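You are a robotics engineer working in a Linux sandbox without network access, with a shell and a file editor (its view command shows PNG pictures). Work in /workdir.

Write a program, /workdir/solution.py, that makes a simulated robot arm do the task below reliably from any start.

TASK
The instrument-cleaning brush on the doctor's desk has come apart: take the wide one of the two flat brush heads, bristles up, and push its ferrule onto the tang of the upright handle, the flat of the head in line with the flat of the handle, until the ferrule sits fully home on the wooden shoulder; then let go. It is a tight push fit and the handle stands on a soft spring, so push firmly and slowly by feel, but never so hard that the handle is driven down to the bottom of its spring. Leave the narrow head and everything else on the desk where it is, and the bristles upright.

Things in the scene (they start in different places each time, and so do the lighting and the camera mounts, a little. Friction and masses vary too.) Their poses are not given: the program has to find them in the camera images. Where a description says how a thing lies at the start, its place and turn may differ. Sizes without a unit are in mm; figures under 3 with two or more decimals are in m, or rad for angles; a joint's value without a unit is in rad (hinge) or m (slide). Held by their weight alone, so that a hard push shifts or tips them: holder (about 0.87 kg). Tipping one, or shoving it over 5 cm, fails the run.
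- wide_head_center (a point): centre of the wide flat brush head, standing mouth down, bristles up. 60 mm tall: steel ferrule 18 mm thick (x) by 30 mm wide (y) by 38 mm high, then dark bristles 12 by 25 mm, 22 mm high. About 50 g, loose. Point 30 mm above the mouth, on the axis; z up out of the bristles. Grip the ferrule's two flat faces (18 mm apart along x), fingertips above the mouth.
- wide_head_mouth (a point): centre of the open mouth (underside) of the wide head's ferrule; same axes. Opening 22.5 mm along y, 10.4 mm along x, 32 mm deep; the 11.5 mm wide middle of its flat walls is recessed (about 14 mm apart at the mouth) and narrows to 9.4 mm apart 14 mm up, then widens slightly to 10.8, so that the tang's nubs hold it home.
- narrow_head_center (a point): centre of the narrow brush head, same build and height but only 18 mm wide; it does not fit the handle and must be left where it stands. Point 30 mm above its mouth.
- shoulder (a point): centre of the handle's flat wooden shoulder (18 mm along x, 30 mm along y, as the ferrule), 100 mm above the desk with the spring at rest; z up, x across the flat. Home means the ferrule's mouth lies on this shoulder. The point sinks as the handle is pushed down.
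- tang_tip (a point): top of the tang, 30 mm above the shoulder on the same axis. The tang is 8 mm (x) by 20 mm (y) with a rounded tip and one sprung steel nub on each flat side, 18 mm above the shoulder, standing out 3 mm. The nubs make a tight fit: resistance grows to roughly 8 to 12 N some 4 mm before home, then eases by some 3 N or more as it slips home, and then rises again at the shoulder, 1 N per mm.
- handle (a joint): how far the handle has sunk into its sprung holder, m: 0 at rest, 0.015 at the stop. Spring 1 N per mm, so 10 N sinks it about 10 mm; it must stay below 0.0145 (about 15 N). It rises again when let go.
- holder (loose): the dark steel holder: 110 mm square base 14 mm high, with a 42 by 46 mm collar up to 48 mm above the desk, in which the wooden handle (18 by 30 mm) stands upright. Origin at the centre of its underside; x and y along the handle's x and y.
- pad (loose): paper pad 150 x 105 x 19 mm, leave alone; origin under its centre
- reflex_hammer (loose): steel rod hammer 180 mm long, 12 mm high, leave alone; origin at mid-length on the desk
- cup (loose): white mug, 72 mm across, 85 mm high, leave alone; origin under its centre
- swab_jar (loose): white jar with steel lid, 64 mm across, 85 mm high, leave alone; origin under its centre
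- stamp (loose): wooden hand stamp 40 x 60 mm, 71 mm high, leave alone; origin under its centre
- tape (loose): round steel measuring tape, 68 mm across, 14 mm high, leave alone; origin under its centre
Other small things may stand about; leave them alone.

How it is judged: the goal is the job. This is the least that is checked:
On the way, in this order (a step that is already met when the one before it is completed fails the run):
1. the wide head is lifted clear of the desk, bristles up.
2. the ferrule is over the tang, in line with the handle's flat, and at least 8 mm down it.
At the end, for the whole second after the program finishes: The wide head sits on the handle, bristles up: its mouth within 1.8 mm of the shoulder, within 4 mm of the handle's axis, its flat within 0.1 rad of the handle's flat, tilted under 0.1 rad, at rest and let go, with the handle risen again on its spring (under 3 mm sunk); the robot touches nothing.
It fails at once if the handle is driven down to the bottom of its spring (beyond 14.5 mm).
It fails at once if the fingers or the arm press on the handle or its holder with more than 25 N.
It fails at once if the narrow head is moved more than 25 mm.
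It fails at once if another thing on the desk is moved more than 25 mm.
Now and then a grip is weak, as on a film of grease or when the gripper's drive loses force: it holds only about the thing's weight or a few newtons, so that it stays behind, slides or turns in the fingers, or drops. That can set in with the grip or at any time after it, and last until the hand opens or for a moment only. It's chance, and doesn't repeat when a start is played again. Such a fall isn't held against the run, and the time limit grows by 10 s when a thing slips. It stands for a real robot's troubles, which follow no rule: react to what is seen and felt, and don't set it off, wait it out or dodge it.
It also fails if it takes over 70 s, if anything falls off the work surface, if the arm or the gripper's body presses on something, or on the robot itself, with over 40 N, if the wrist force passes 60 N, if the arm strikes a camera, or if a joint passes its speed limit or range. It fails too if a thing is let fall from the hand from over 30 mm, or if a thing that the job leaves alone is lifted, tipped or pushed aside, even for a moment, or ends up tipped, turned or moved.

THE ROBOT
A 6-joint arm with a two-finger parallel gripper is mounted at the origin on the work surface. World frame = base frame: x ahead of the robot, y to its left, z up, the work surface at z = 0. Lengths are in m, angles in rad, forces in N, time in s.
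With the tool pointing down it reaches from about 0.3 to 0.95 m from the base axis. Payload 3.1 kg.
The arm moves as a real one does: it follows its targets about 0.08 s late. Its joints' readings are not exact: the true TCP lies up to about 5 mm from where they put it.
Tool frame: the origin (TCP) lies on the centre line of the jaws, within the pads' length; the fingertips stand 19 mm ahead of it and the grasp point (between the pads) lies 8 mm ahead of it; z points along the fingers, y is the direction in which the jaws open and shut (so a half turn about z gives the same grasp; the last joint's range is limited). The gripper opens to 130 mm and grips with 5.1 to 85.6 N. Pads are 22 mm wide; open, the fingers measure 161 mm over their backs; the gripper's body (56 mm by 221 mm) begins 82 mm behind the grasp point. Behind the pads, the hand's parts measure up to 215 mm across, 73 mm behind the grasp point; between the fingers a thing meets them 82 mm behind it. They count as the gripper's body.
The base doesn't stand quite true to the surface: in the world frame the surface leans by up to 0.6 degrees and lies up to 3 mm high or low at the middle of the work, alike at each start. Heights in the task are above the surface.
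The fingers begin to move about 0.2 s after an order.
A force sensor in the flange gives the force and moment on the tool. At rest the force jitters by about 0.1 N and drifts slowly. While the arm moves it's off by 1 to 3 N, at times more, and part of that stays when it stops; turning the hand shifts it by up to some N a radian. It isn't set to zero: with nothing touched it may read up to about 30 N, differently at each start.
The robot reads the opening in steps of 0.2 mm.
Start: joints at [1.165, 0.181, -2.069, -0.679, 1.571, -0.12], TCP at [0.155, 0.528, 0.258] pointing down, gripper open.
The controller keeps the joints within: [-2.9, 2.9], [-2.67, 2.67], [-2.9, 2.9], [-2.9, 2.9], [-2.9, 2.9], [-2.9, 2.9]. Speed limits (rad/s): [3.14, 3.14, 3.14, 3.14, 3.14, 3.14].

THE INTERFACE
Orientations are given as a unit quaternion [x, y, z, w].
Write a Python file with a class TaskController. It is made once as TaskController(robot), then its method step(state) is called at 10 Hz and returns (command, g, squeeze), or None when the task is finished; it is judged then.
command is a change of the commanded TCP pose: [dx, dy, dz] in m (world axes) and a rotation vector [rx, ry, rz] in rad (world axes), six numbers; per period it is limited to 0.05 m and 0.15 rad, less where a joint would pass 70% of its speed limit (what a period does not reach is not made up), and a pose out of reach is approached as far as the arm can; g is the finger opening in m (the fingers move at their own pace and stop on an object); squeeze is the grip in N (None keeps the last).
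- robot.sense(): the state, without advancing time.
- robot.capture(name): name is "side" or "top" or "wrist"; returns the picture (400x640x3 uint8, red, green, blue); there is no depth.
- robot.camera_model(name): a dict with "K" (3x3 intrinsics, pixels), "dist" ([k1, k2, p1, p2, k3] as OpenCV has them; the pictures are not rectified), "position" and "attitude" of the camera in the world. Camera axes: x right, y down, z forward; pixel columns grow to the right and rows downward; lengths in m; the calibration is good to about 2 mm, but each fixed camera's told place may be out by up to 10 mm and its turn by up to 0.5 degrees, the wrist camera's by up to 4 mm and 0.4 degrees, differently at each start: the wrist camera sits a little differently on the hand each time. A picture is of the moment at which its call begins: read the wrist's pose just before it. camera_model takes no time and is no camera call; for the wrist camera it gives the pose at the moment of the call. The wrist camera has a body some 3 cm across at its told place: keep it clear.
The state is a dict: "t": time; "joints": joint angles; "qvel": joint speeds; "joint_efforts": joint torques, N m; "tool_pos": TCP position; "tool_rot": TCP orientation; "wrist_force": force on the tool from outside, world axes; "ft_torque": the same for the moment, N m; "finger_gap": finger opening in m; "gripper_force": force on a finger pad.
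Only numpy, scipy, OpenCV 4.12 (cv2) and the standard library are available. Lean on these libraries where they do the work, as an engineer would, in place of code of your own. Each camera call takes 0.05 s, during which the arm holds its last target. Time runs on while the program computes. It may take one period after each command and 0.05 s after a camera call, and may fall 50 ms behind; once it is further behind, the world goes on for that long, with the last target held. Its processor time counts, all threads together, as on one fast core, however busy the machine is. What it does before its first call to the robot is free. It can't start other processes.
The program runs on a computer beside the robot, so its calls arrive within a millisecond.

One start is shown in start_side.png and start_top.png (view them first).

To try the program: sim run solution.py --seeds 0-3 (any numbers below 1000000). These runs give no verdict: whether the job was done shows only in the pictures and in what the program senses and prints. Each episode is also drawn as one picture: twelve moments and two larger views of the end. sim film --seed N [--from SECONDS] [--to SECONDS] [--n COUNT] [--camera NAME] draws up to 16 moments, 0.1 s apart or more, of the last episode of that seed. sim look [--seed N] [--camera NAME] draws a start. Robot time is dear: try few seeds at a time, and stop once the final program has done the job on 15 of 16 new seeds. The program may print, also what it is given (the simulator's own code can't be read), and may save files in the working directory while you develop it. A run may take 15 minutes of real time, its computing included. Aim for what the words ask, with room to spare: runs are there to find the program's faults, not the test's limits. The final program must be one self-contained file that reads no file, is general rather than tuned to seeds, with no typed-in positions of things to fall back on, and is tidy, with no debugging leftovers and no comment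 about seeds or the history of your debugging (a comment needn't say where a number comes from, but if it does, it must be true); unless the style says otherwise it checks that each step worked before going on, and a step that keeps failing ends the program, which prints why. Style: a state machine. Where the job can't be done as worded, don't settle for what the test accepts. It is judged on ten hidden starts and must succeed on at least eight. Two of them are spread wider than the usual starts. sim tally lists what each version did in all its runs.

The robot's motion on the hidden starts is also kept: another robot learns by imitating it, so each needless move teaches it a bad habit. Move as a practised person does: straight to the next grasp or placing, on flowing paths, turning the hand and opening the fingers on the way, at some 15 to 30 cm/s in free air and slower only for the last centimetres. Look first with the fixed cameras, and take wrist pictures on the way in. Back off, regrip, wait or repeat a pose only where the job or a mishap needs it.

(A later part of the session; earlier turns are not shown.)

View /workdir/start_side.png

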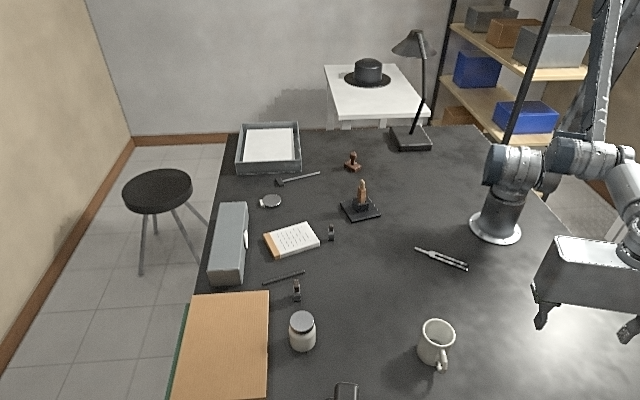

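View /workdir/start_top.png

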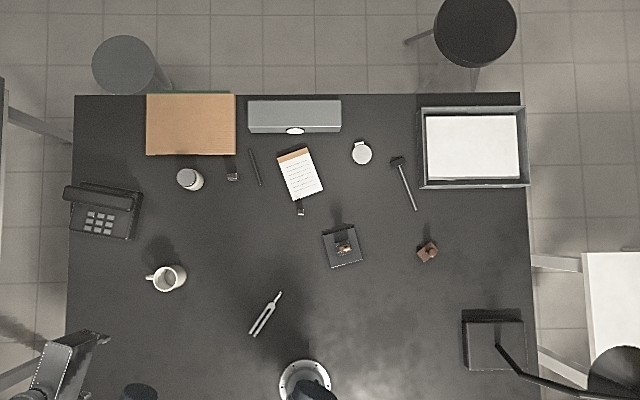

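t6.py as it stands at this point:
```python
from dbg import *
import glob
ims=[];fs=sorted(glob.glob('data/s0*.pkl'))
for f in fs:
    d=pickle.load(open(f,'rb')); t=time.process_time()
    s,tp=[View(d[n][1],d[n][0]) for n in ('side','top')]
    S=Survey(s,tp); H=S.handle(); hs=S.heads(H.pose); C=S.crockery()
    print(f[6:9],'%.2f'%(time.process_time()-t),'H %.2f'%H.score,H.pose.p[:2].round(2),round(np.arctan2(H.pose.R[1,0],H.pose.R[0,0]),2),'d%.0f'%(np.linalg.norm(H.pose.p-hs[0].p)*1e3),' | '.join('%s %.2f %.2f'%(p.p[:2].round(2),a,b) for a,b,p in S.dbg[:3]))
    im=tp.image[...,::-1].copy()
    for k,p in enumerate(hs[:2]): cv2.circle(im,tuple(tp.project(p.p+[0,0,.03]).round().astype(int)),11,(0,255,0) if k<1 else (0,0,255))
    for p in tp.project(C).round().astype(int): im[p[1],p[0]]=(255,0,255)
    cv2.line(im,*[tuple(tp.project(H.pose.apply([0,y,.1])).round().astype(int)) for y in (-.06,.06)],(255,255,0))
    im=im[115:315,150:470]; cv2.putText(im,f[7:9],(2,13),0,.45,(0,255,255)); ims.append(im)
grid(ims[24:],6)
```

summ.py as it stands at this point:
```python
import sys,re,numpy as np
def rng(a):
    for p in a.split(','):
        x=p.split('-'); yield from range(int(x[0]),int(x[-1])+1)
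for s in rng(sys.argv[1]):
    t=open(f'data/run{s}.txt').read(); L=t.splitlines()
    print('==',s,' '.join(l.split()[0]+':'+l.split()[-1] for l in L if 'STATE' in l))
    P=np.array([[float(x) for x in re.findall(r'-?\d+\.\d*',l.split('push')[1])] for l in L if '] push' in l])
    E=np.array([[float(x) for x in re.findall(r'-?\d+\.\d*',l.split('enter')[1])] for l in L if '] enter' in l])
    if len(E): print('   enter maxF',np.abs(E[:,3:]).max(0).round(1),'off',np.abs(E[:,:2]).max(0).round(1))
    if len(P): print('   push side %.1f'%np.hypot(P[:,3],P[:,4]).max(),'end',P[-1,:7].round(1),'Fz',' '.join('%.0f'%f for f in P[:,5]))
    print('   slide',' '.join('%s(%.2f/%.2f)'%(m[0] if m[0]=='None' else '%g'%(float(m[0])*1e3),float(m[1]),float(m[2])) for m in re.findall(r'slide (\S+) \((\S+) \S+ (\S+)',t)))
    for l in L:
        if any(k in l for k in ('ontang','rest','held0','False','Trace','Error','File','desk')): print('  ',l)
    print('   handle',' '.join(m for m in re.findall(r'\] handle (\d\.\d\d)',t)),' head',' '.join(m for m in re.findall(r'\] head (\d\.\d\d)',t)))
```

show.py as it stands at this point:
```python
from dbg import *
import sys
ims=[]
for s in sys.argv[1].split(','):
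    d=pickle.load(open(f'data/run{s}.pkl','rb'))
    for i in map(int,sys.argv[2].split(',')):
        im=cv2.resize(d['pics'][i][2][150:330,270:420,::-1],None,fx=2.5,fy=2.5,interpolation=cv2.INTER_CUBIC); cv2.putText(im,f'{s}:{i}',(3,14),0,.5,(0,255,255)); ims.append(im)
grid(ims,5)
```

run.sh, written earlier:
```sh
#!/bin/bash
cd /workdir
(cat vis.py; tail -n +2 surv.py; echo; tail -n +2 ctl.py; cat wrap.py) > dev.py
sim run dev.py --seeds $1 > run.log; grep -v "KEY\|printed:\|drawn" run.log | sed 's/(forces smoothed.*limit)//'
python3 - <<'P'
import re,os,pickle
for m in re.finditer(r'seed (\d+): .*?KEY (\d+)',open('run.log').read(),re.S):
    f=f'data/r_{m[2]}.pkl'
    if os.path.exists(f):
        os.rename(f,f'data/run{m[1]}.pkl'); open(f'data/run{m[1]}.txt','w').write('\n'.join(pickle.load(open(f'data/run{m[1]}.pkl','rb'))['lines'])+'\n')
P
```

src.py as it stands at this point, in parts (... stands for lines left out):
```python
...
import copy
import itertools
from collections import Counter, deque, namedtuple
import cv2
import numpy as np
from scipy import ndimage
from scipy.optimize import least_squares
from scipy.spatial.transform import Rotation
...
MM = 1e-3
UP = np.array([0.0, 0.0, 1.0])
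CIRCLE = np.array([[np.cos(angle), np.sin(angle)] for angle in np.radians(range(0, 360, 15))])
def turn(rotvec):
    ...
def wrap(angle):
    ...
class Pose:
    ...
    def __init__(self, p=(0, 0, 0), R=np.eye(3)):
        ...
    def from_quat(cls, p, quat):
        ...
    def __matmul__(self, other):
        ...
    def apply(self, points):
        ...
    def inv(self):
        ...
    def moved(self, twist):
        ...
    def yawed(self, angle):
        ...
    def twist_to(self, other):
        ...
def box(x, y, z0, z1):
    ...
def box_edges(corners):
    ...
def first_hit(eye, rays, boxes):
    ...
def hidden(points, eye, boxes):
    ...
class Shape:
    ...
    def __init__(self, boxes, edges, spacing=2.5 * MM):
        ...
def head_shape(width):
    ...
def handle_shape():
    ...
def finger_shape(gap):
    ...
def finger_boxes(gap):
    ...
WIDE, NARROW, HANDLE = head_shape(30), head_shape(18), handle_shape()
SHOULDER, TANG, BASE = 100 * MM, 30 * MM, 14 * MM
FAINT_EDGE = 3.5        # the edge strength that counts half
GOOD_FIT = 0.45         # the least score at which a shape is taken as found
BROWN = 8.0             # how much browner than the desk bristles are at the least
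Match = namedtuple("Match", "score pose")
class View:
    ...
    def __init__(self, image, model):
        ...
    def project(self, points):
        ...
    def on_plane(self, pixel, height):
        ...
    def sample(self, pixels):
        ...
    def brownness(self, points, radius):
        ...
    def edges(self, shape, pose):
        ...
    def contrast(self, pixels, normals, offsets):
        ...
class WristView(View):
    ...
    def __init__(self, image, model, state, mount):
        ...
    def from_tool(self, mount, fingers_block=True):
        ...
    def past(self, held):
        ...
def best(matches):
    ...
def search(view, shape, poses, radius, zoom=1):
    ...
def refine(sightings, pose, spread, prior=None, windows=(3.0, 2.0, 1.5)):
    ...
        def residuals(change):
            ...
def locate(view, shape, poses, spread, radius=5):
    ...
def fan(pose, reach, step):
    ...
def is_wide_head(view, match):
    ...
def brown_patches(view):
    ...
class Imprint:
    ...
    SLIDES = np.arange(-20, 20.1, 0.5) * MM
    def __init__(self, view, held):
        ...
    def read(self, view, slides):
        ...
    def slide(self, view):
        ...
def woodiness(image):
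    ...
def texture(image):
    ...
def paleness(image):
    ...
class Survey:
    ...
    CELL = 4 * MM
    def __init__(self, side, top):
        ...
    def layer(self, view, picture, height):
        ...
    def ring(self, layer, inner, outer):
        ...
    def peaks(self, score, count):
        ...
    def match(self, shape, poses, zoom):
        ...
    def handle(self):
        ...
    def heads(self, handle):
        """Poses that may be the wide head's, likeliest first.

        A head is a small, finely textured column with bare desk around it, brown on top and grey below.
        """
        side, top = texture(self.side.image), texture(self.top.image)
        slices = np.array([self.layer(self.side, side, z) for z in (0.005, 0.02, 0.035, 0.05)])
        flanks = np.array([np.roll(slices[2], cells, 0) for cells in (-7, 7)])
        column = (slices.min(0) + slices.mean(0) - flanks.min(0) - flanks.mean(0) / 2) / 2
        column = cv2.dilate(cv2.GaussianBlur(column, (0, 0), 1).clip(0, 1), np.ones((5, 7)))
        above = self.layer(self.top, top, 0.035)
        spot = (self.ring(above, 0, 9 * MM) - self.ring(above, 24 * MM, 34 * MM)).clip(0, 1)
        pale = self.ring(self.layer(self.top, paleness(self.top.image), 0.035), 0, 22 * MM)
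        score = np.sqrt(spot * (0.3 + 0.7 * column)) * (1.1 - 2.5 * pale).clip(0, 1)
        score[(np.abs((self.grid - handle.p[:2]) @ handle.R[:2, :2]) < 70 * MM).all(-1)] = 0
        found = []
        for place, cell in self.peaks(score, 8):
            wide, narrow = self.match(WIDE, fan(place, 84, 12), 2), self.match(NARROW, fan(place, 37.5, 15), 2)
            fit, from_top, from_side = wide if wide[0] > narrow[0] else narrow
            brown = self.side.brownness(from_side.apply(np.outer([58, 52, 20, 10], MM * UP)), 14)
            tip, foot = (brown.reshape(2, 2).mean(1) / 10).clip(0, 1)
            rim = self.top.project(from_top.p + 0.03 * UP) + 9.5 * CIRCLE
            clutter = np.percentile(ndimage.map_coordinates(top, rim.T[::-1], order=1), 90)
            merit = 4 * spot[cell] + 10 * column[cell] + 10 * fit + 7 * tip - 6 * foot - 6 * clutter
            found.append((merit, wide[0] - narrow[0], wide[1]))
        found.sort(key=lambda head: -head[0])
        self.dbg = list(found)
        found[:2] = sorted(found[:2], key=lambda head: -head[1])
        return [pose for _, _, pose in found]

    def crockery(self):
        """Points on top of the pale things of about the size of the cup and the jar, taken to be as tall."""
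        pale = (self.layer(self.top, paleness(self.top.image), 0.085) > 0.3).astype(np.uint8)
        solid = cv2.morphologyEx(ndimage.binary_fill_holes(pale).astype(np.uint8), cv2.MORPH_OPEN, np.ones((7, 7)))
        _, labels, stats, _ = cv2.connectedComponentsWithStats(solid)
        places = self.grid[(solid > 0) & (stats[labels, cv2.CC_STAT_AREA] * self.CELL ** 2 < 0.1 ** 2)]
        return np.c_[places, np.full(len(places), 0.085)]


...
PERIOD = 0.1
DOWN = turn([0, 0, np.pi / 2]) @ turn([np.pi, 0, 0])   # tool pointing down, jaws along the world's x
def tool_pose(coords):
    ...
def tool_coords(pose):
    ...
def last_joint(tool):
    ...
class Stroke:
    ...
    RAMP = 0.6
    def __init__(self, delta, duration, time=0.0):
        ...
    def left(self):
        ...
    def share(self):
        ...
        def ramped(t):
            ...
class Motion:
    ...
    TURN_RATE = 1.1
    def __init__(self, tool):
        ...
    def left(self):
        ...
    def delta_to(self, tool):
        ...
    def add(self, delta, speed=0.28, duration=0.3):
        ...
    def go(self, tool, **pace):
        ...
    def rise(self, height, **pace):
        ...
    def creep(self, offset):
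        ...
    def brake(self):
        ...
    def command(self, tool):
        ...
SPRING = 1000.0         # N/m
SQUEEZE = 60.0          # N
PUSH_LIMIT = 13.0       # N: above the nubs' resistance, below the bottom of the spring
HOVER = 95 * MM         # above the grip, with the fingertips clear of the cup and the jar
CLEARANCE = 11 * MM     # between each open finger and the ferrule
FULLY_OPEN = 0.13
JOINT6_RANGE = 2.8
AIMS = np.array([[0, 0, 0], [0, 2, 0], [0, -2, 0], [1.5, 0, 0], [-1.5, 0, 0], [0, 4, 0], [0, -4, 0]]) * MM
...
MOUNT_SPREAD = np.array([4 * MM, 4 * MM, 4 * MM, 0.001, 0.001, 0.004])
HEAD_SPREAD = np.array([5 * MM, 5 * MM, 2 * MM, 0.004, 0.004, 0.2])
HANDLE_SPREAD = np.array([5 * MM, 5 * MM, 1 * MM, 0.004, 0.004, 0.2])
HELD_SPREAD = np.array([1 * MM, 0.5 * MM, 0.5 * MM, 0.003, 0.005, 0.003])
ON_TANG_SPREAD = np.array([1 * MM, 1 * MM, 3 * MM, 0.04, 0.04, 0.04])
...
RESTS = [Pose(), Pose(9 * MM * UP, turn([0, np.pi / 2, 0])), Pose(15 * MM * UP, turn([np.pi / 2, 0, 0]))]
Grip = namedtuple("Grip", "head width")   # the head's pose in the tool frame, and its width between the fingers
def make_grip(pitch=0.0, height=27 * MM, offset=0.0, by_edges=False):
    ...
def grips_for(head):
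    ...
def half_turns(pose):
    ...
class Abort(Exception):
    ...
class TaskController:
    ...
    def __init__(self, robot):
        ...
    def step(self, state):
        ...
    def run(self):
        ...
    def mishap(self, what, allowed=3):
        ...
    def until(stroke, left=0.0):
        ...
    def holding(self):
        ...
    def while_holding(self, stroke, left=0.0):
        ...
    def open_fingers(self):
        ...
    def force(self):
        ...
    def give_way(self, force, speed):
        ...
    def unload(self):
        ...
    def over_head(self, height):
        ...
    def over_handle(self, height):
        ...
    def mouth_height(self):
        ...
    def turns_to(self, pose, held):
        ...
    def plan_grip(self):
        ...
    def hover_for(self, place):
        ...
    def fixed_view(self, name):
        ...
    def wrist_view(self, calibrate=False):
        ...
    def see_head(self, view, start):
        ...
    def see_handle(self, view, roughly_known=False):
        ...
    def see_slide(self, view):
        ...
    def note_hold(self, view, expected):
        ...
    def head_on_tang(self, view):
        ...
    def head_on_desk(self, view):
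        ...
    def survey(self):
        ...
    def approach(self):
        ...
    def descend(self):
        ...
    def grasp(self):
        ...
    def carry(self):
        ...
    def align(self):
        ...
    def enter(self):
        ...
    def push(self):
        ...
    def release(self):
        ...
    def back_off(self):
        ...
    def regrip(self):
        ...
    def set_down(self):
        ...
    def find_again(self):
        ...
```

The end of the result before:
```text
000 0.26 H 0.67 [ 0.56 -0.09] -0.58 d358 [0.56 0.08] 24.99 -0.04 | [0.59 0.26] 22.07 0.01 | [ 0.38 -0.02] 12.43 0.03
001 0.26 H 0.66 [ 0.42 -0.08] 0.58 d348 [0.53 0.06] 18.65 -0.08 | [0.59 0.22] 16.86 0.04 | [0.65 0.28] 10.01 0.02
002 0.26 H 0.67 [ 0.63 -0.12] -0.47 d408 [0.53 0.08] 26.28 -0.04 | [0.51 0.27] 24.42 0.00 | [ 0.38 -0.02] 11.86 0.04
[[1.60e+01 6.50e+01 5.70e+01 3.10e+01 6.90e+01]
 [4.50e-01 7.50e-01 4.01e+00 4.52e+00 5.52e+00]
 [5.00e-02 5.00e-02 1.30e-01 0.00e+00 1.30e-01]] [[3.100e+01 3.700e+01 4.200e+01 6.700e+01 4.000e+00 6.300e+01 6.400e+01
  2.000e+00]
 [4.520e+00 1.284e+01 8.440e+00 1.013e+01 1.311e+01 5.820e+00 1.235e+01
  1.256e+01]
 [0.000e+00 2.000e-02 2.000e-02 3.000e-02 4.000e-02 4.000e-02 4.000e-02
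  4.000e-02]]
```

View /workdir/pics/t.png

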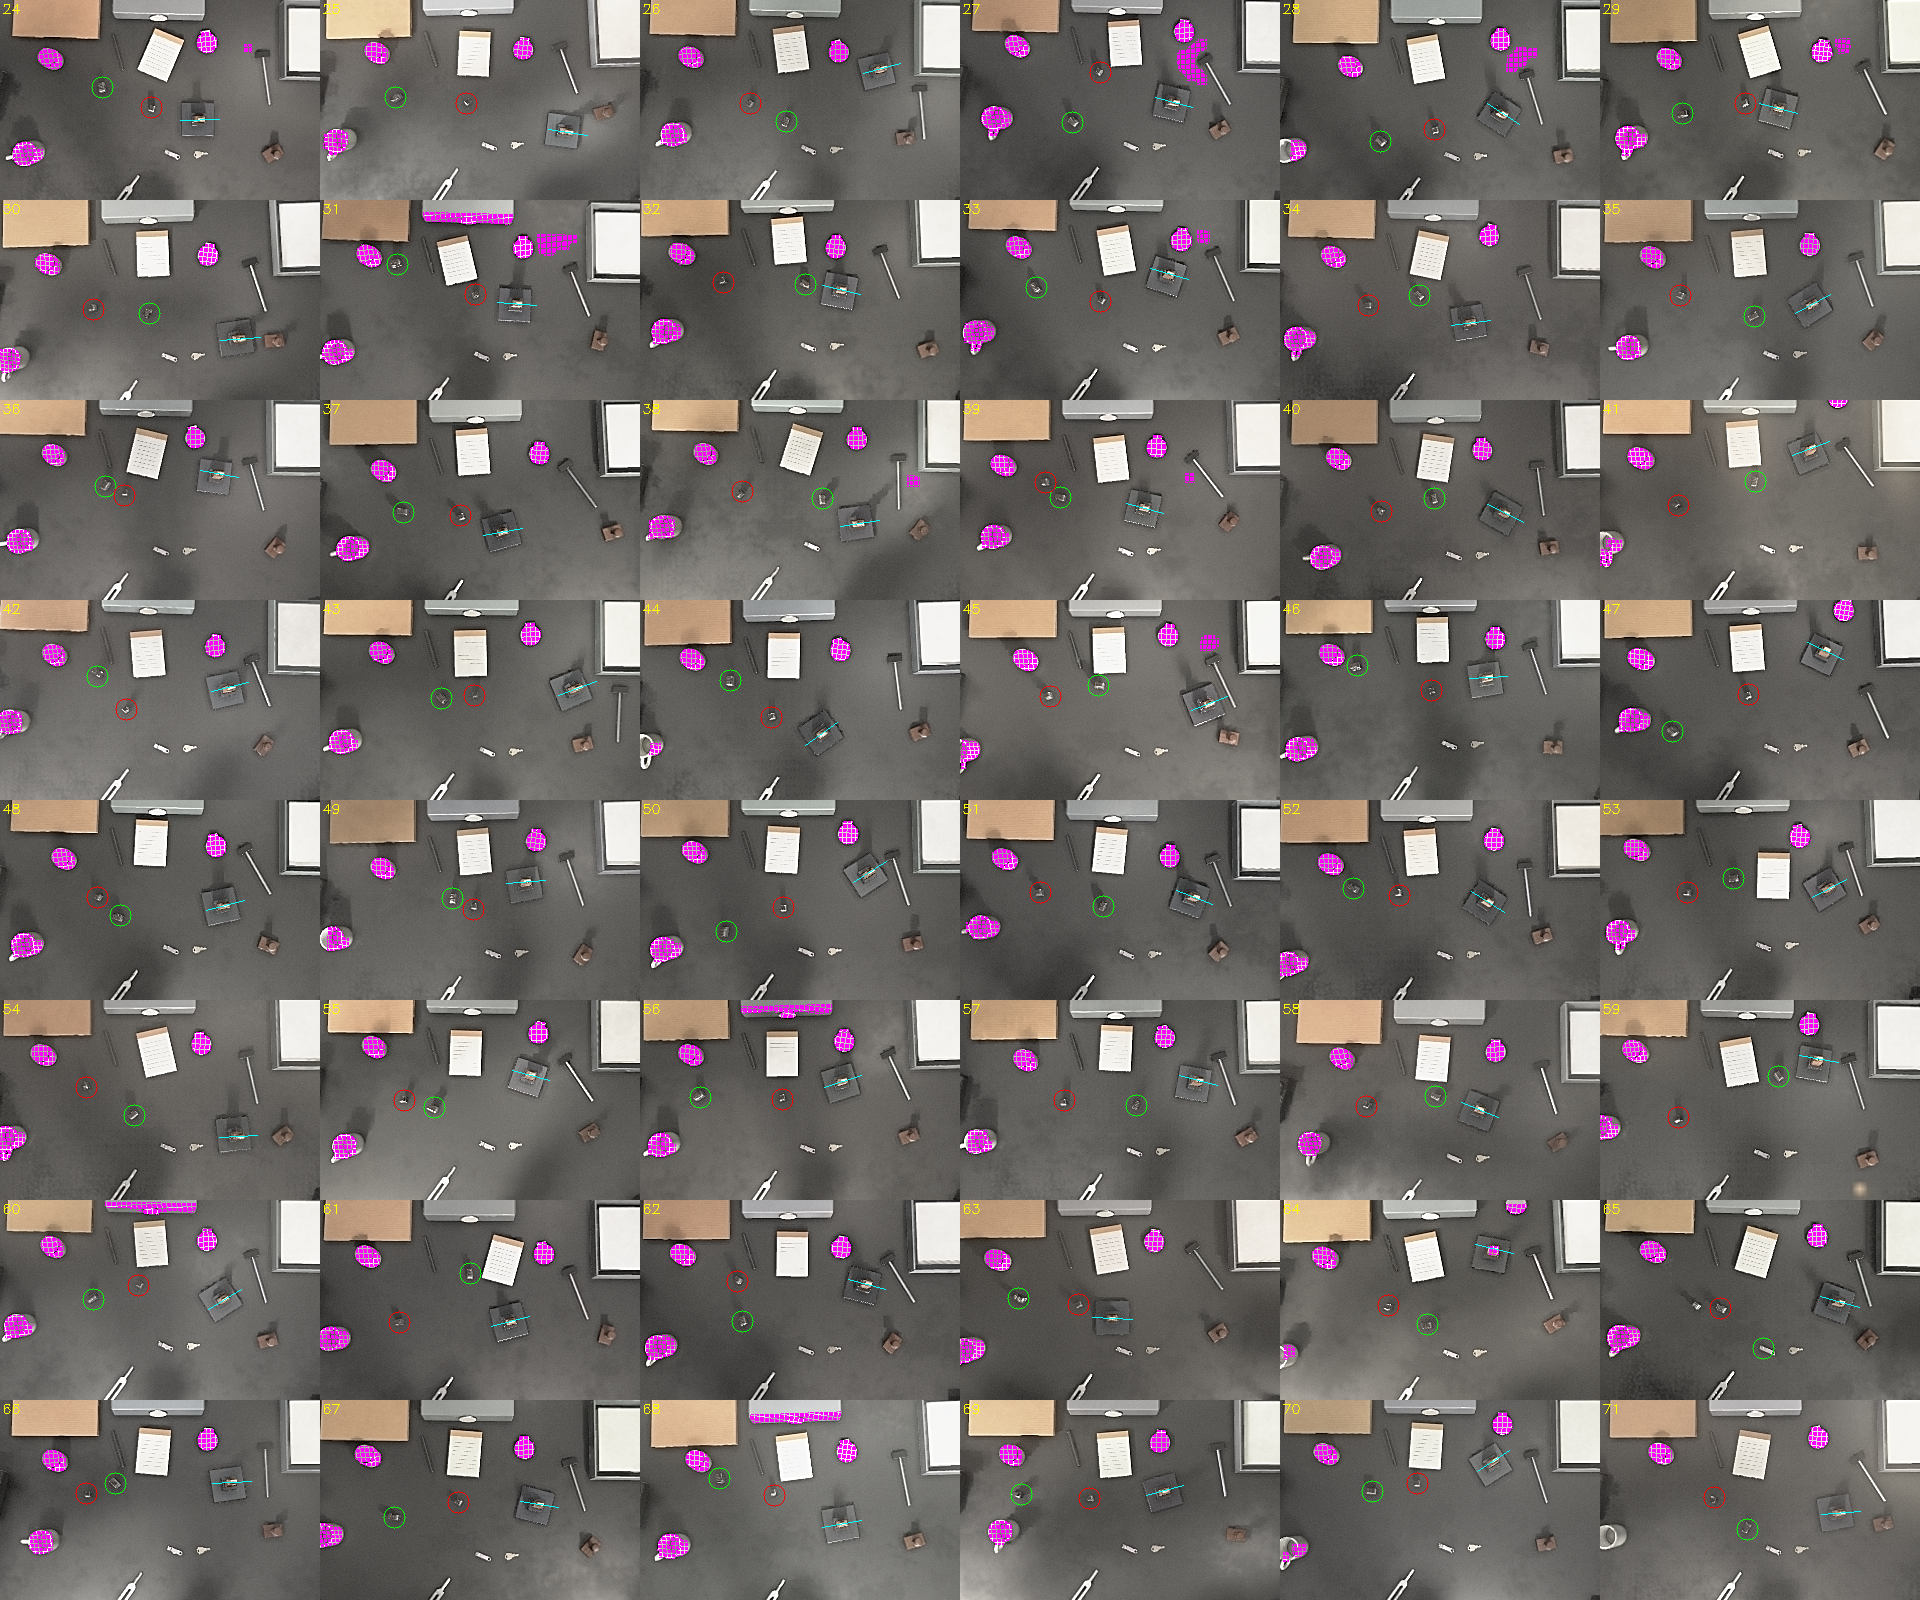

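```bash
cd /workdir; python3 - <<'E'
s=open('src.py').read()
s=s.replace("self.peaks(score, 8)","self.peaks(score, 10)")
s=s.replace("        found[:2] = sorted(found[:2], key=lambda head: -head[1])","        # Between two clear heads only the width decides.\n        found[:2] = sorted(found[:2], key=lambda head: -min(head[0], 17) - 40 * head[1])")
s=s.replace("0.085) > 0.3)","0.085) > 0.7)")
open('src.py','w').write(s)
E
OMP_NUM_THREADS=1 python3 t6.py > t6.log; grep -E "^0(16|65|31|57)" t6.log; ./run.sh 9,32,36,46; python3 summ.py 9,32,36,46
```

```text
016 0.28 H 0.71 [ 0.45 -0.06] -0.16 d347 [0.53 0.28] 21.13 -0.02 | [0.55 0.02] 12.55 -0.07 | [ 0.45 -0.39] 12.10 -0.02
031 0.32 H 0.66 [ 0.54 -0.14] -0.05 d411 [ 0.58 -0.01] 24.12 -0.01 | [0.67 0.25] 17.39 -0.01 | [0.74 0.17] 12.87 -0.00
057 0.29 H 0.64 [ 0.59 -0.23] -0.26 d203 [0.54 0.19] 25.18 -0.04 | [ 0.52 -0.04] 18.97 0.09 | [0.65 0.14] 14.96 0.08
065 0.28 H 0.64 [ 0.53 -0.25] -0.26 d371 [0.51 0.2 ] 25.03 -0.01 | [0.5  0.12] 24.01 0.00 | [ 0.38 -0.02] 13.20 0.05
seed 9: ran (14.56 s, 0.31 s of it while the program computed)
  peaks : {'wrist_N': 10.88, 'joint_speed': 0.5}
    Home: peak 11.2 N, eased to 8.2 N, last 10.7 N, gap -0.8 mm.
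    The head sits on the handle.
seed 32: ran (13.17 s, 0.28 s of it while the program computed)
  peaks : {'wrist_N': 9.39, 'joint_speed': 0.26}
    Home: peak 9.1 N, eased to 6.6 N, last 9.4 N, gap -3.8 mm.
    The head sits on the handle.
seed 36: ran (14.29 s, 0.29 s of it while the program computed)
  peaks : {'wrist_N': 10.82, 'joint_speed': 0.39}
    Home: peak 10.6 N, eased to 7.9 N, last 10.9 N, gap -0.2 mm.
    The head sits on the handle.
seed 46: ran (14.14 s, 0.29 s of it while the program computed)
  peaks : {'wrist_N': 10.81, 'joint_speed': 0.24}
    Home: peak 10.5 N, eased to 7.4 N, last 10.7 N, gap -1.6 mm.
    The head sits on the handle.
4 run
== 9 0.00:survey 0.00:approach 2.91:descend 3.91:grasp 4.46:carry 6.86:align 7.66:enter 8.71:push 12.21:release
   enter maxF [0.3 0.5 0.6] off [0.2 0.5]
   push side 1.6 end [  0.4  -1.  -11.5  -0.7   1.5  10.7  -0.8] Fz 0 0 0 1 3 3 4 5 6 7 7 8 8 9 9 9 10 10 10 11 11 11 10 8 9 10 10 11
   slide 0(0.89/0.47) 0(0.73/0.35) 0(0.90/0.39) 0(0.97/0.33) 0(0.99/0.33) 0(0.99/0.32) 0(0.99/0.31) 0(0.91/0.30) 0(0.93/0.36) 0(0.98/0.33)
   4.46 [7] held0 [-0.1776 -0.035  35.8228] [-0.1735 -0.     35.8684]
   13.21 [18] ontang 0.7630 [ -0.0556   1.3341 105.591 ] [-0.01   -0.0003  0.0121] True [25. 27. 26. 27. 26. 11.]
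   handle 0.72 0.70 0.74  head 0.49 0.71 0.69 0.70
== 32 0.00:survey 0.00:approach 3.27:descend 4.28:grasp 4.83:carry 6.12:align 6.92:enter 7.97:push 10.82:release
   enter maxF [0.7 0.6 0.7] off [0.2 1.3]
   push side 1.9 end [  0.4  -0.4 -13.3  -1.3   0.3   9.4  -3.8] Fz -0 0 1 1 1 1 2 3 4 4 5 6 6 7 8 8 9 9 7 7 7 9 9
   slide 0(0.79/0.45) 0(0.73/0.26) 0(0.89/0.40) 0(0.94/0.52) 0(0.99/0.48) 0(0.65/0.74) 0(0.79/0.80) 0(0.91/0.86) 0(0.86/0.81)
   4.83 [7] held0 [-1.3926 -0.0291 36.4527] [-1.3064 -0.     36.4606]
   11.82 [17] ontang 0.7016 [-0.2229 -0.7223 99.261 ] [ 0.0115  0.0185 -0.0184] True [23. 20. 19. 14. 20.  3.]
   handle 0.73 0.81 0.75  head 0.52 0.74 0.70 0.67
== 36 0.00:survey 0.00:approach 3.14:descend 4.14:grasp 4.69:carry 6.79:align 7.59:enter 8.64:push 11.94:release
   enter maxF [0.7 0.5 0.4] off [0.5 1.7]
   push side 2.1 end [  0.6  -0.8 -11.1  -2.1   0.5  10.9  -0.2] Fz 1 1 1 1 2 3 4 5 6 6 7 7 7 7 8 9 9 10 11 8 8 8 10 10 11
   slide 0(0.99/0.55) 0(0.48/0.30) 0(0.86/0.43) 0(0.96/0.47) 0(0.98/0.44) 0(0.98/0.43) 0(0.99/0.44) 0(0.99/0.44) 0(0.91/0.52) 0(0.97/0.51)
   4.69 [8] held0 [-0.7683 -0.0243 35.5784] [-0.6732 -0.     35.5825]
   12.94 [19] ontang 0.8059 [ -0.3271   0.0267 103.349 ] [-0.0043  0.0102  0.0066] True [20. 21. 19. 22. 27.  0.]
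   handle 0.76 0.79 0.76  head 0.69 0.66 0.70 0.70
== 46 0.00:survey 0.00:approach 2.79:descend 3.79:grasp 4.34:carry 6.74:align 7.54:enter 8.59:push 11.79:release
   enter maxF [1.1 0.5 0.4] off [0.6 1.2]
   push side 1.7 end [  1.1   0.3 -12.3  -1.5   0.5  10.7  -1.6] Fz 0 1 1 1 2 3 4 4 5 6 6 7 8 7 8 9 10 10 10 7 7 8 9 10 11
   slide 0(0.99/0.48) 0(0.86/0.49) 0(0.92/0.52) 0(0.91/0.49) 0(0.97/0.50) 0(0.99/0.50) 0(0.99/0.52) 0(0.99/0.54) 0(1.00/0.52) 0(1.00/0.52)
   4.34 [7] held0 [-0.671   0.0011 36.235 ] [-0.7779 -0.     36.2281]
   12.79 [18] ontang 0.7992 [ 0.2537  1.4517 99.7295] [0.0138 0.0024 0.0052] True [19. 17. 19. 24. 26.  8.]
   handle 0.75 0.72 0.70  head 0.76 0.68 0.72 0.70
```

```bash
cd /workdir; grep -E "push|slide|head|handle|mount" data/run32.txt | cut -c1-130; python3 show.py 32 6,7,8,11,12,13,14,15,16,17
```

View /workdir/pics/t.png

```text
0.00 [2] mount [-1.1333  0.4886  1.6832] 0.8957
3.02 [3] head 0.5280 [574.9853 -32.1352  -0.1126] -0.4296 True [23. 21. 21. 21. 19.  3.] [523.8454  38.2678 144.4484] 0.1114
3.58 [4] head 0.7471 [572.4784 -28.2196   0.1206] -0.4596 True [25. 25. 25. 25. 22.  9.] [573.5708 -31.4904 122.6967] 0.0400
3.83 [5] mount [-1.1874  0.3209  1.7215] 0.8576
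3.83 [5] head 0.7014 [572.1487 -27.5311   0.3421] -0.4451 True [24. 22. 18. 17. 18.  4.] [575.6081 -29.3993  93.7076] 0.0400
4.28 [6] head 0.6752 [572.83   -28.7206  -0.2188] -0.4350 True [25. 16. 16. 22. 22.  5.] [571.928  -26.5018  38.5802] 0.0400
5.28 [8] slide 0.0000 (0.7914 0.0000 0.4494 0.0195)
6.12 [9] slide 0.0000 (0.7278 0.0000 0.2621 0.0195)
6.12 [9] handle 0.7378 [ 546.7188 -141.5432   99.9192] -0.2060
6.58 [10] slide 0.0000 (0.8934 0.0000 0.3962 0.0015)
6.58 [10] handle 0.8141 [ 546.5578 -140.8092   99.7098] -0.2107
6.92 [11] slide 0.0000 (0.9433 0.0000 0.5173 0.0015)
6.92 [11] handle 0.7543 [ 546.6976 -140.9379   99.6938] -0.2090
7.97 [12] slide 0.0000 (0.9868 0.0000 0.4751 -0.0015)
7.97 [12] STATE push
7.97 [12] push [-0.0255  0.091  19.4827] [ 0.2822  0.023  -0.3807] 19.1020 0.0180 9.4967
8.12 [12] push [ 0.161  -0.0103 17.5708] [0.1548 0.2367 0.208 ] 17.7788 0.0180 9.4967
8.22 [12] push [ 0.2439  0.1039 15.7276] [0.4578 0.3781 0.758 ] 16.4857 0.0180 9.4969
8.32 [12] push [ 0.2884  0.0917 13.7977] [0.3546 0.2531 1.314 ] 15.1117 0.0180 9.4966
8.43 [12] push [ 0.2615  0.2575 11.7546] [0.0706 0.4052 1.3554] 13.1100 0.0180 9.4968
8.53 [12] push [0.2383 0.5401 9.7131] [0.7219 0.0456 1.4078] 11.1209 0.0180 9.4967
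8.53 [13] slide 0.0000 (0.6520 0.0010 0.7448 0.0020)
8.68 [13] push [0.3315 0.3234 7.8205] [0.4735 0.3975 2.1689] 9.9894 0.0178 60.0005
8.78 [13] push [0.3379 0.1485 6.0443] [0.5065 0.4312 3.1262] 9.1706 0.0178 59.9992
8.88 [13] push [0.3497 0.0359 4.2477] [0.2024 0.2676 3.9155] 8.1633 0.0178 60.0007
8.97 [13] push [ 0.3592 -0.0323  2.5481] [-0.0536  0.5597  4.4359] 6.9840 0.0178 59.9999
9.07 [13] push [ 0.3677 -0.1137  0.9236] [0.1761 0.5485 4.8564] 5.7800 0.0178 60.0000
9.18 [13] push [ 0.3688 -0.1878 -0.6447] [0.1624 0.6559 5.605 ] 4.9604 0.0178 59.9996
9.18 [14] slide 0.0000 (0.7871 0.0010 0.8015 0.0015)
9.32 [14] push [ 0.4371 -0.2484 -2.1488] [0.0546 0.2619 6.4827] 4.3339 0.0178 60.0002
9.43 [14] push [ 0.4849 -0.2663 -3.4025] [-0.4087  0.1492  7.1357] 3.7332 0.0178 60.0000
9.53 [14] push [ 0.5582 -0.2874 -4.5757] [-0.5009  0.5028  7.6296] 3.0539 0.0178 60.0000
9.62 [14] push [ 0.6183 -0.3024 -5.6563] [-1.5776  0.4631  8.4234] 2.7671 0.0178 60.0001
9.72 [14] push [ 0.6856 -0.3113 -6.6067] [-1.8583  0.3692  9.1439] 2.5372 0.0178 60.0001
9.82 [14] push [ 0.5941 -0.3353 -7.5633] [-1.4264  0.3786  8.789 ] 1.2257 0.0178 60.0002
9.82 [15] slide 0.0000 (0.9130 0.0010 0.8645 0.0015)
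9.97 [15] push [ 0.3089 -0.3692 -8.8386] [0.2156 0.4711 6.613 ] -2.2256 0.0178 60.0008
10.07 [15] push [ 0.2566 -0.4169 -9.9098] [0.2989 0.6801 6.6846] -3.2251 0.0178 59.9999
10.18 [15] push [  0.2924  -0.4193 -11.097 ] [-0.0662  0.6287  7.2479] -3.8491 0.0178 60.0000
10.28 [15] push [  0.3347  -0.4223 -12.2416] [-0.7957  0.12    8.6968] -3.5448 0.0178 60.0006
10.38 [15] push [  0.3587  -0.4224 -13.2615] [-1.2758  0.2827  9.4248] -3.8368 0.0178 60.0010
10.38 [16] slide 0.0000 (0.8637 0.0010 0.8076 0.0015)
```

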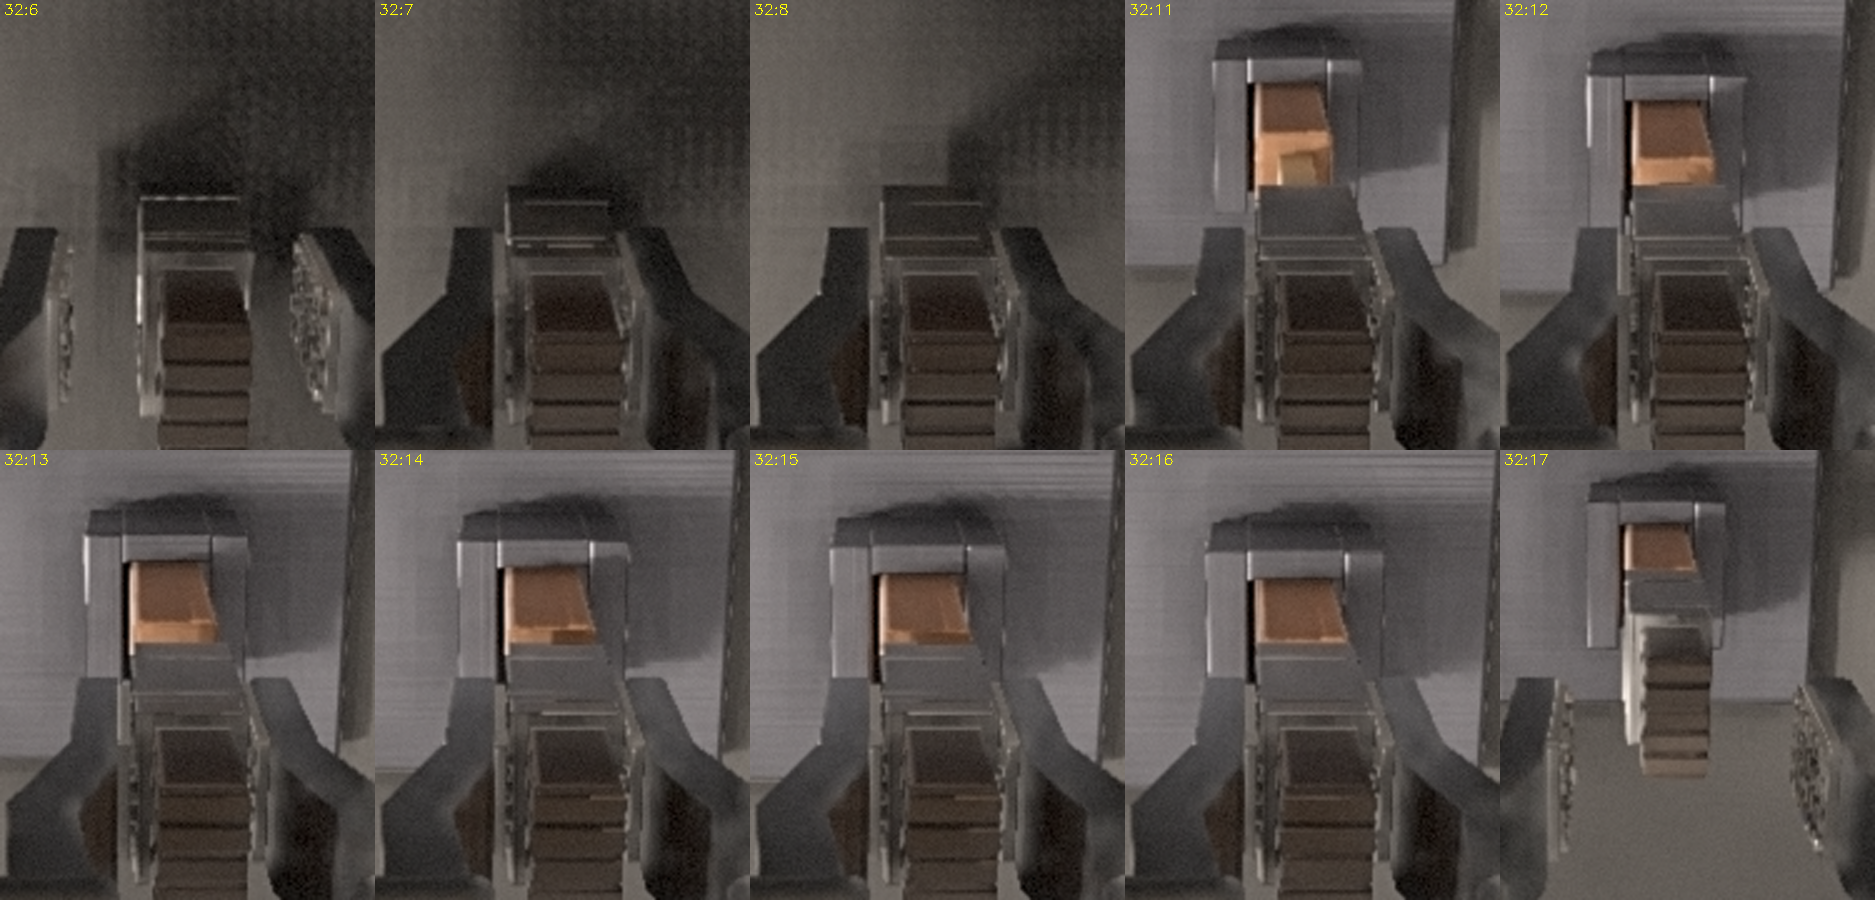

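```bash
cd /workdir; cat > gf.py <<'E'
import pickle,glob,numpy as np,sys
for f in sorted(glob.glob('data/run*.pkl')):
    tr=pickle.load(open(f,'rb'))['trace']
    r=[(st['t'],st['gripper_force'],st['finger_gap']) for st,o,c in tr if o is not None and o[1]==0 and st['finger_gap']<.019]
    w=[x for x in r if x[1]<55]
    print(f,'closed %.1f-%.1f'%(r[0][0],r[-1][0]),'maxcpu %.3f'%max(c for _,_,c in tr[1:]),' '.join('%.1f:%.1f'%x[:2] for x in w))
E
python3 gf.py
```

```text
data/run0.pkl closed 4.0-12.0 maxcpu 0.053 
data/run1.pkl closed 4.1-11.0 maxcpu 0.047 
data/run10.pkl closed 4.0-11.0 maxcpu 0.046 
data/run11.pkl closed 4.4-11.0 maxcpu 0.043 
data/run2.pkl closed 3.8-11.0 maxcpu 0.049 
data/run3.pkl closed 3.9-10.6 maxcpu 0.044 
data/run32.pkl closed 4.7-10.7 maxcpu 0.068 7.3:15.4 7.4:9.6 7.5:9.5 7.6:9.5 7.7:9.5 7.8:9.5 7.9:9.5 8.0:9.5 8.1:9.5 8.2:9.5 8.3:9.5 8.4:9.5 8.5:9.5
data/run36.pkl closed 4.6-11.8 maxcpu 0.064 
data/run46.pkl closed 4.2-11.7 maxcpu 0.061 
data/run5.pkl closed 4.5-13.3 maxcpu 0.047 
data/run6.pkl closed 4.7-13.6 maxcpu 0.041 
data/run7.pkl closed 3.5-10.2 maxcpu 0.043 
data/run8.pkl closed 4.7-12.0 maxcpu 0.046 
data/run9.pkl closed 4.4-12.1 maxcpu 0.064
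```

```bash
cd /workdir; cat > inj_base.py <<'E'

Logged=TaskController
class TaskController(Logged):
    def __init__(s,r): Logged.__init__(s,r); s.cur=None; s.t0={}; s.done=False; s.fake=False; s.z0=None
    def note(s,*a):
        Logged.note(s,*a)
        if a[0]=='STATE': s.cur=a[1]; s.t0.setdefault(a[1],s.state['t'])
    def step(s,st):
        if s.fake: st=dict(st,finger_gap=.0178)
        mode,arg=MODES[int(s.rec.key)%len(MODES)] if s.rec.key else (None,0)
        if mode=='miss' and s.cur=='carry' and not s.done: s.aim=np.array(arg)*1e-3; s.done=True; print('INJ',mode,arg)
        out=Logged.step(s,st)
        if out is None or s.done: return out
        c,g,q=out; t=st['t']
        if mode=='behind':
            if s.cur=='grasp' and st['finger_gap']<.019 or s.cur in('carry','set_down'):
                s.z0=s.z0 or st['tool_pos'][2]; s.fake=st['tool_pos'][2]-s.z0<.015; g=.020
                if st['tool_pos'][2]-s.z0>.03 or s.cur=='set_down' and st['tool_pos'][2]-s.z0<.002: s.done=True; s.fake=False; print('INJ',mode)
        if mode in('carry','align','push','enter') and mode in s.t0 and t>=s.t0[mode]+arg:
            g=.0195; s.fake=mode=='push' or t<s.t0[mode]+arg+.35
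            if t>s.t0[mode]+arg+(.7 if mode=='push' else .35) or out[1]>0: s.done=True; s.fake=False; print('INJ',mode,arg); g=out[1]
        if mode=='soft' and s.cur in('enter','push'): q=5.1
        if mode=='soft' and s.cur in('regrip','release'): s.done=True; print('INJ soft')
        return c,g,q
E
inj(){ (cat inj_base.py; echo "MODES=$2") > inj.py; ./run.sh $1 inj.py; python3 summ.py $1; }
inj 3 "[('behind',0)]"; inj 7 "[('push',1.0)]"; inj 10 "[('align',0.6)]"; inj 0 "[('carry',0.9)]"
```

```text
seed 3: ran (18.65 s, 1.1 s of it while the program computed)
  peaks : {'wrist_N': 10.57, 'joint_speed': 0.47}
    4.9 s: the head slipped on the way
    INJ behind
    Home: peak 10.7 N, eased to 7.8 N, last 10.6 N, gap -0.5 mm.
    The head sits on the handle.
1 run
== 3 0.00:survey 0.00:approach 2.72:descend 3.72:grasp 4.27:carry 4.87:align 4.87:set_down 5.62:find_again 7.60:descend 8.60:grasp 9.15:carry 11.25:align 12.05:enter 13.10:push 16.30:release
   enter maxF [0.4 0.4 0.8] off [0.8 1.7]
   push side 1.8 end [  0.8   0.6 -11.2  -0.5   0.5  10.6  -0.5] Fz 0 0 1 1 2 3 4 5 6 6 6 7 8 9 9 9 11 10 11 9 8 8 9 9 11
   slide -3(0.37/0.81) None(0.37/0.81) 0(0.98/0.45) 0(0.61/0.45) 0(0.84/0.56) 0(0.92/0.63) 0(0.96/0.64) 0(0.98/0.68) 0(0.99/0.70) 0(0.99/0.70) 0(0.94/0.72) 0(0.98/0.71)
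   4.27 [8] held0 [-0.2105  0.0453 35.8373] [-0.3691 -0.     35.8322]
   6.22 [11] desk [474.4992  37.842 ] 0.2702 [444.168  394.1115   0.0554] [0.0002 0.0001 1.    ] False [-3. 16. 15. 14. 15. 15.] 1.0000
   6.22 [11] desk [474.4992  37.842 ] 0.3038 [447.7123 458.8413   8.8785] [-1.  0.  0.] False [18. 17. 15. 10.  3. 13.] 0.9085
   6.22 [11] desk [474.4992  37.842 ] 0.2746 [480.6998 457.0383  15.0093] [ 0.0001  1.     -0.    ] False [15. 15. 16. 16. 16.  7.] 1.0000
   6.22 [11] desk [523.1584  19.483 ] 0.3015 [454.3443 439.8505  -0.1126] [-0.0002 -0.      1.    ] False [18. 16. 17. 17. 17. 17.] 0.8473
   6.22 [11] desk [523.1584  19.483 ] 0.2768 [412.3912 472.2715   9.1052] [-1. -0.  0.] False [13. 16. 16. 15.  3. 17.] 0.6051
   6.22 [11] desk [523.1584  19.483 ] 0.2455 [411.521  466.1808  14.8435] [ 0.0001  1.     -0.    ] False [10.  8. 10. 11. 12. 10.] 0.6268
   6.22 [11] desk [344.1818 188.9555] 0.6858 [504.9053 257.8824  -0.0745] [-0.      0.0001  1.    ] True [23. 29. 27. 27. 27. 26.] 1.0000
   6.22 [11] desk [344.1818 188.9555] 0.3693 [526.6049 301.9855   8.7027] [-1.      0.     -0.0002] False [-1.  1.  1.  2.  2. -0.] 1.0000
   6.22 [11] desk [344.1818 188.9555] 0.4179 [558.1056 233.6592  14.9866] [-0.0002  1.     -0.    ] False [28. 29. 31. 31. 29. -0.] 1.0000
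   6.22 [11] desk [480.6654 281.711 ] 0.3834 [652.1863 331.9356   0.0255] [-0.0005 -0.      1.    ] False [ 8.  3.  4. 13. 18. 14.] 0.9497
   6.22 [11] desk [480.6654 281.711 ] 0.3068 [644.1773 388.377    9.0246] [-1.     -0.      0.0001] False [15. 14.  1. -3. -0.  6.] 1.0000
   6.22 [11] desk [480.6654 281.711 ] 0.4258 [713.6735 333.2961  14.9752] [-0.0001  1.     -0.    ] False [0. 0. 0. 0. 0. 0.] 0.4000
   6.22 [11] desk [616.2375 298.7975] 0.2896 [723.0361 434.9443   0.1171] [0. 0. 1.] False [87. 88. 87. 86. 85. 10.] 0.5806
   6.22 [11] desk [616.2375 298.7975] 0.5131 [762.8137 412.8365   9.3634] [-1.  0. -0.] True [83. 83. 78. 88. 80. -2.] 0.3099
   6.22 [11] desk [616.2375 298.7975] 0.4495 [756.779  411.6339  15.3508] [ 0.  1. -0.] False [80. 88. 76. 81. 83. -3.] 0.2411
   6.22 [11] desk [281.1176 304.0802] 0.0000 [577.9761 151.5335  -0.    ] [0. 0. 1.] False [26. 27. 12. -6. -7.  2.] 0.0000
   6.22 [11] desk [281.1176 304.0802] 0.0494 [548.0915 178.4681   8.9712] [-1.  0. -0.] False [-7. -6. -6. -0. 16. -5.] 0.1493
   6.22 [11] desk [281.1176 304.0802] 0.0000 [560.6059 179.1875  15.    ] [0. 1. 0.] False [-5. -6. -6. -7. -5.  1.] 0.0560
   6.22 [11] desk [497.9512 305.626 ] 0.6873 [674.9427 321.8288  -0.0095] [-0.0003  0.      1.    ] False [ 4.  2. -0.  1. -0.  2.] 0.2745
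   6.22 [11] desk [497.9512 305.626 ] 0.3062 [720.5768 283.3967   9.0964] [-1.  0.  0.] False [20. 20. 21. 15.  6.  0.] 0.1447
   6.22 [11] desk [497.9512 305.626 ] 0.0000 [716.6935 280.9462  15.    ] [0. 1. 0.] False [5. 6. 8. 8. 7. 0.] 0.1242
   9.15 [15] held0 [-0.4015  0.0304 35.0034] [-0.3933 -0.     35.0089]
   17.30 [26] ontang 0.8168 [ -0.1392   1.106  101.073 ] [-0.0036  0.0049 -0.0011] True [23. 22. 25. 28. 30.  7.]
   handle 0.79 0.74 0.72  head 0.71 0.67 0.71 0.65 0.68 0.69 0.67
seed 7: ran (15.97 s, 0.28 s of it while the program computed)
  peaks : {'wrist_N': 10.52, 'joint_speed': 0.54}
    9.3 s: the head slipped in the push
    INJ push 1.0
    Home: peak 10.6 N, eased to 7.6 N, last 10.3 N, gap -0.6 mm.
    The head sits on the handle.
1 run
== 7 0.00:survey 0.00:approach 2.17:descend 3.17:grasp 3.73:carry 5.72:align 6.53:enter 7.58:push 9.32:regrip 10.18:grasp 11.03:push 13.62:release
   enter maxF [0.6 0.6 0.9] off [0.5 1.8]
   push side 5.1 end [  0.3   0.3 -10.9  -1.7   0.6  10.3  -0.6] Fz 0 0 0 1 3 3 4 4 5 6 7 7 2 1 0 0 0 0 1 2 4 5 6 8 8 9 9 9 10 10 11 8 8 8 9 10 10
   slide 0(0.96/0.36) 0(0.67/0.35) 0(0.83/0.40) 0(0.93/0.46) 0(0.97/0.41) 0(0.97/0.41) 0(0.98/0.47) 0(0.97/0.52) 0(0.95/0.51) 0(0.94/0.45) 0(0.97/0.46)
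   3.73 [7] held0 [ 0.3638 -0.0669 36.5224] [ 0.3667 -0.     36.5322]
   9.62 [15] ontang 0.6804 [ -0.4972   1.2639 107.913 ] [-0.0015  0.0111  0.0049] True [-2.  1. 26. 37. 22.  7.]
   10.68 [16] held0 [-1.4766  0.0568 35.2247] [-1.3096 -0.     35.2471]
   14.62 [21] ontang 0.6799 [ -0.7158   0.4107 102.9692] [-0.012  -0.0021 -0.0035] True [31. 29. 28. 28. 23.  5.]
   handle 0.75 0.69 0.72  head 0.78 0.67 0.69 0.75
seed 10: ran (20.62 s, 0.28 s of it while the program computed)
  peaks : {'wrist_N': 12.34, 'joint_speed': 0.47}
    INJ align 0.6
    8.3 s: the mouth missed the tang
    14.4 s: the ferrule stuck short of the shoulder
    16.8 s: the ferrule stuck short of the shoulder
    19.1 s: the ferrule stuck short of the shoulder
    Giving up in state 'push': the ferrule stuck short of the shoulder, 3 times.
1 run
== 10 0.00:survey 0.00:approach 2.83:descend 3.83:grasp 4.38:carry 6.78:align 7.58:enter 8.32:back_off 8.72:align 9.53:enter 10.47:push 14.43:push 16.77:push
   enter maxF [1.2 0.5 5.2] off [1.4 0.7]
   push side 4.7 end [ 0.9 -0.4 -9.3 -1.7 -0.6 13.2  3.8] Fz 1 1 2 3 4 4 5 7 7 8 8 9 9 10 10 11 11 11 12 12 12 9 9 9 10 11 11 11 12 13 13 2 2 2 4 6 7 9 9 10 10 11 11 12 12 13 13 2 2 3 5 6 8 8 9 10 10 11 11 12 12 13 13
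   slide 0(0.99/0.46) 0(0.40/0.40) 0(0.79/0.56) 0(0.95/0.67) -15.5(-0.13/0.77) 0(0.79/0.47) 0(0.93/0.48) 0(0.97/0.47) 0(0.93/0.46) 0(0.97/0.49) 0(0.98/0.54) 0(0.98/0.54) 0(0.96/0.53) 0(0.98/0.55) 0(0.87/0.42) 0(0.96/0.51) 0(0.98/0.50) 0(0.98/0.53) 0(0.99/0.53) 0(0.99/0.54)
   4.38 [8] held0 [-0.5232  0.0576 34.8864] [-0.4291 -0.     34.8864]
   handle 0.71 0.78 0.73 0.81 0.74 0.79  head 0.72 0.76 0.76 0.77
seed 0: stopped at 14.36 s: the force at the wrist passed 60 N (14.36 s, 1.11 s of it while the program computed)
  peaks : {'wrist_N': 62.44, 'joint_speed': 0.44}
    INJ carry 0.9
    5.8 s: the head slipped on the way
    10.3 s: the way down to the head is not clear
1 run
== 0 0.00:survey 0.00:approach 2.57:descend 3.57:grasp 4.12:carry 6.17:align 6.97:push
   push side 5.2 end [  1.3   0.4 -11.9  -2.2   0.8  11.   -1. ] Fz -0 -0 -0 -0 -0 0 0 0 1 1 1 1 2 3 3 5 5 6 8 8 8 9 9 10 11 11 11 11 11 11 11 10 8 8 9 9 9 10 11
   slide 
   4.02 [6] held0 [ 0.0586  0.1178 36.1509]
   12.07 [15] rest [4.6775 4.969  2.5351]
   handle 0.66 0.63  head 0.71 0.62 0.70
```

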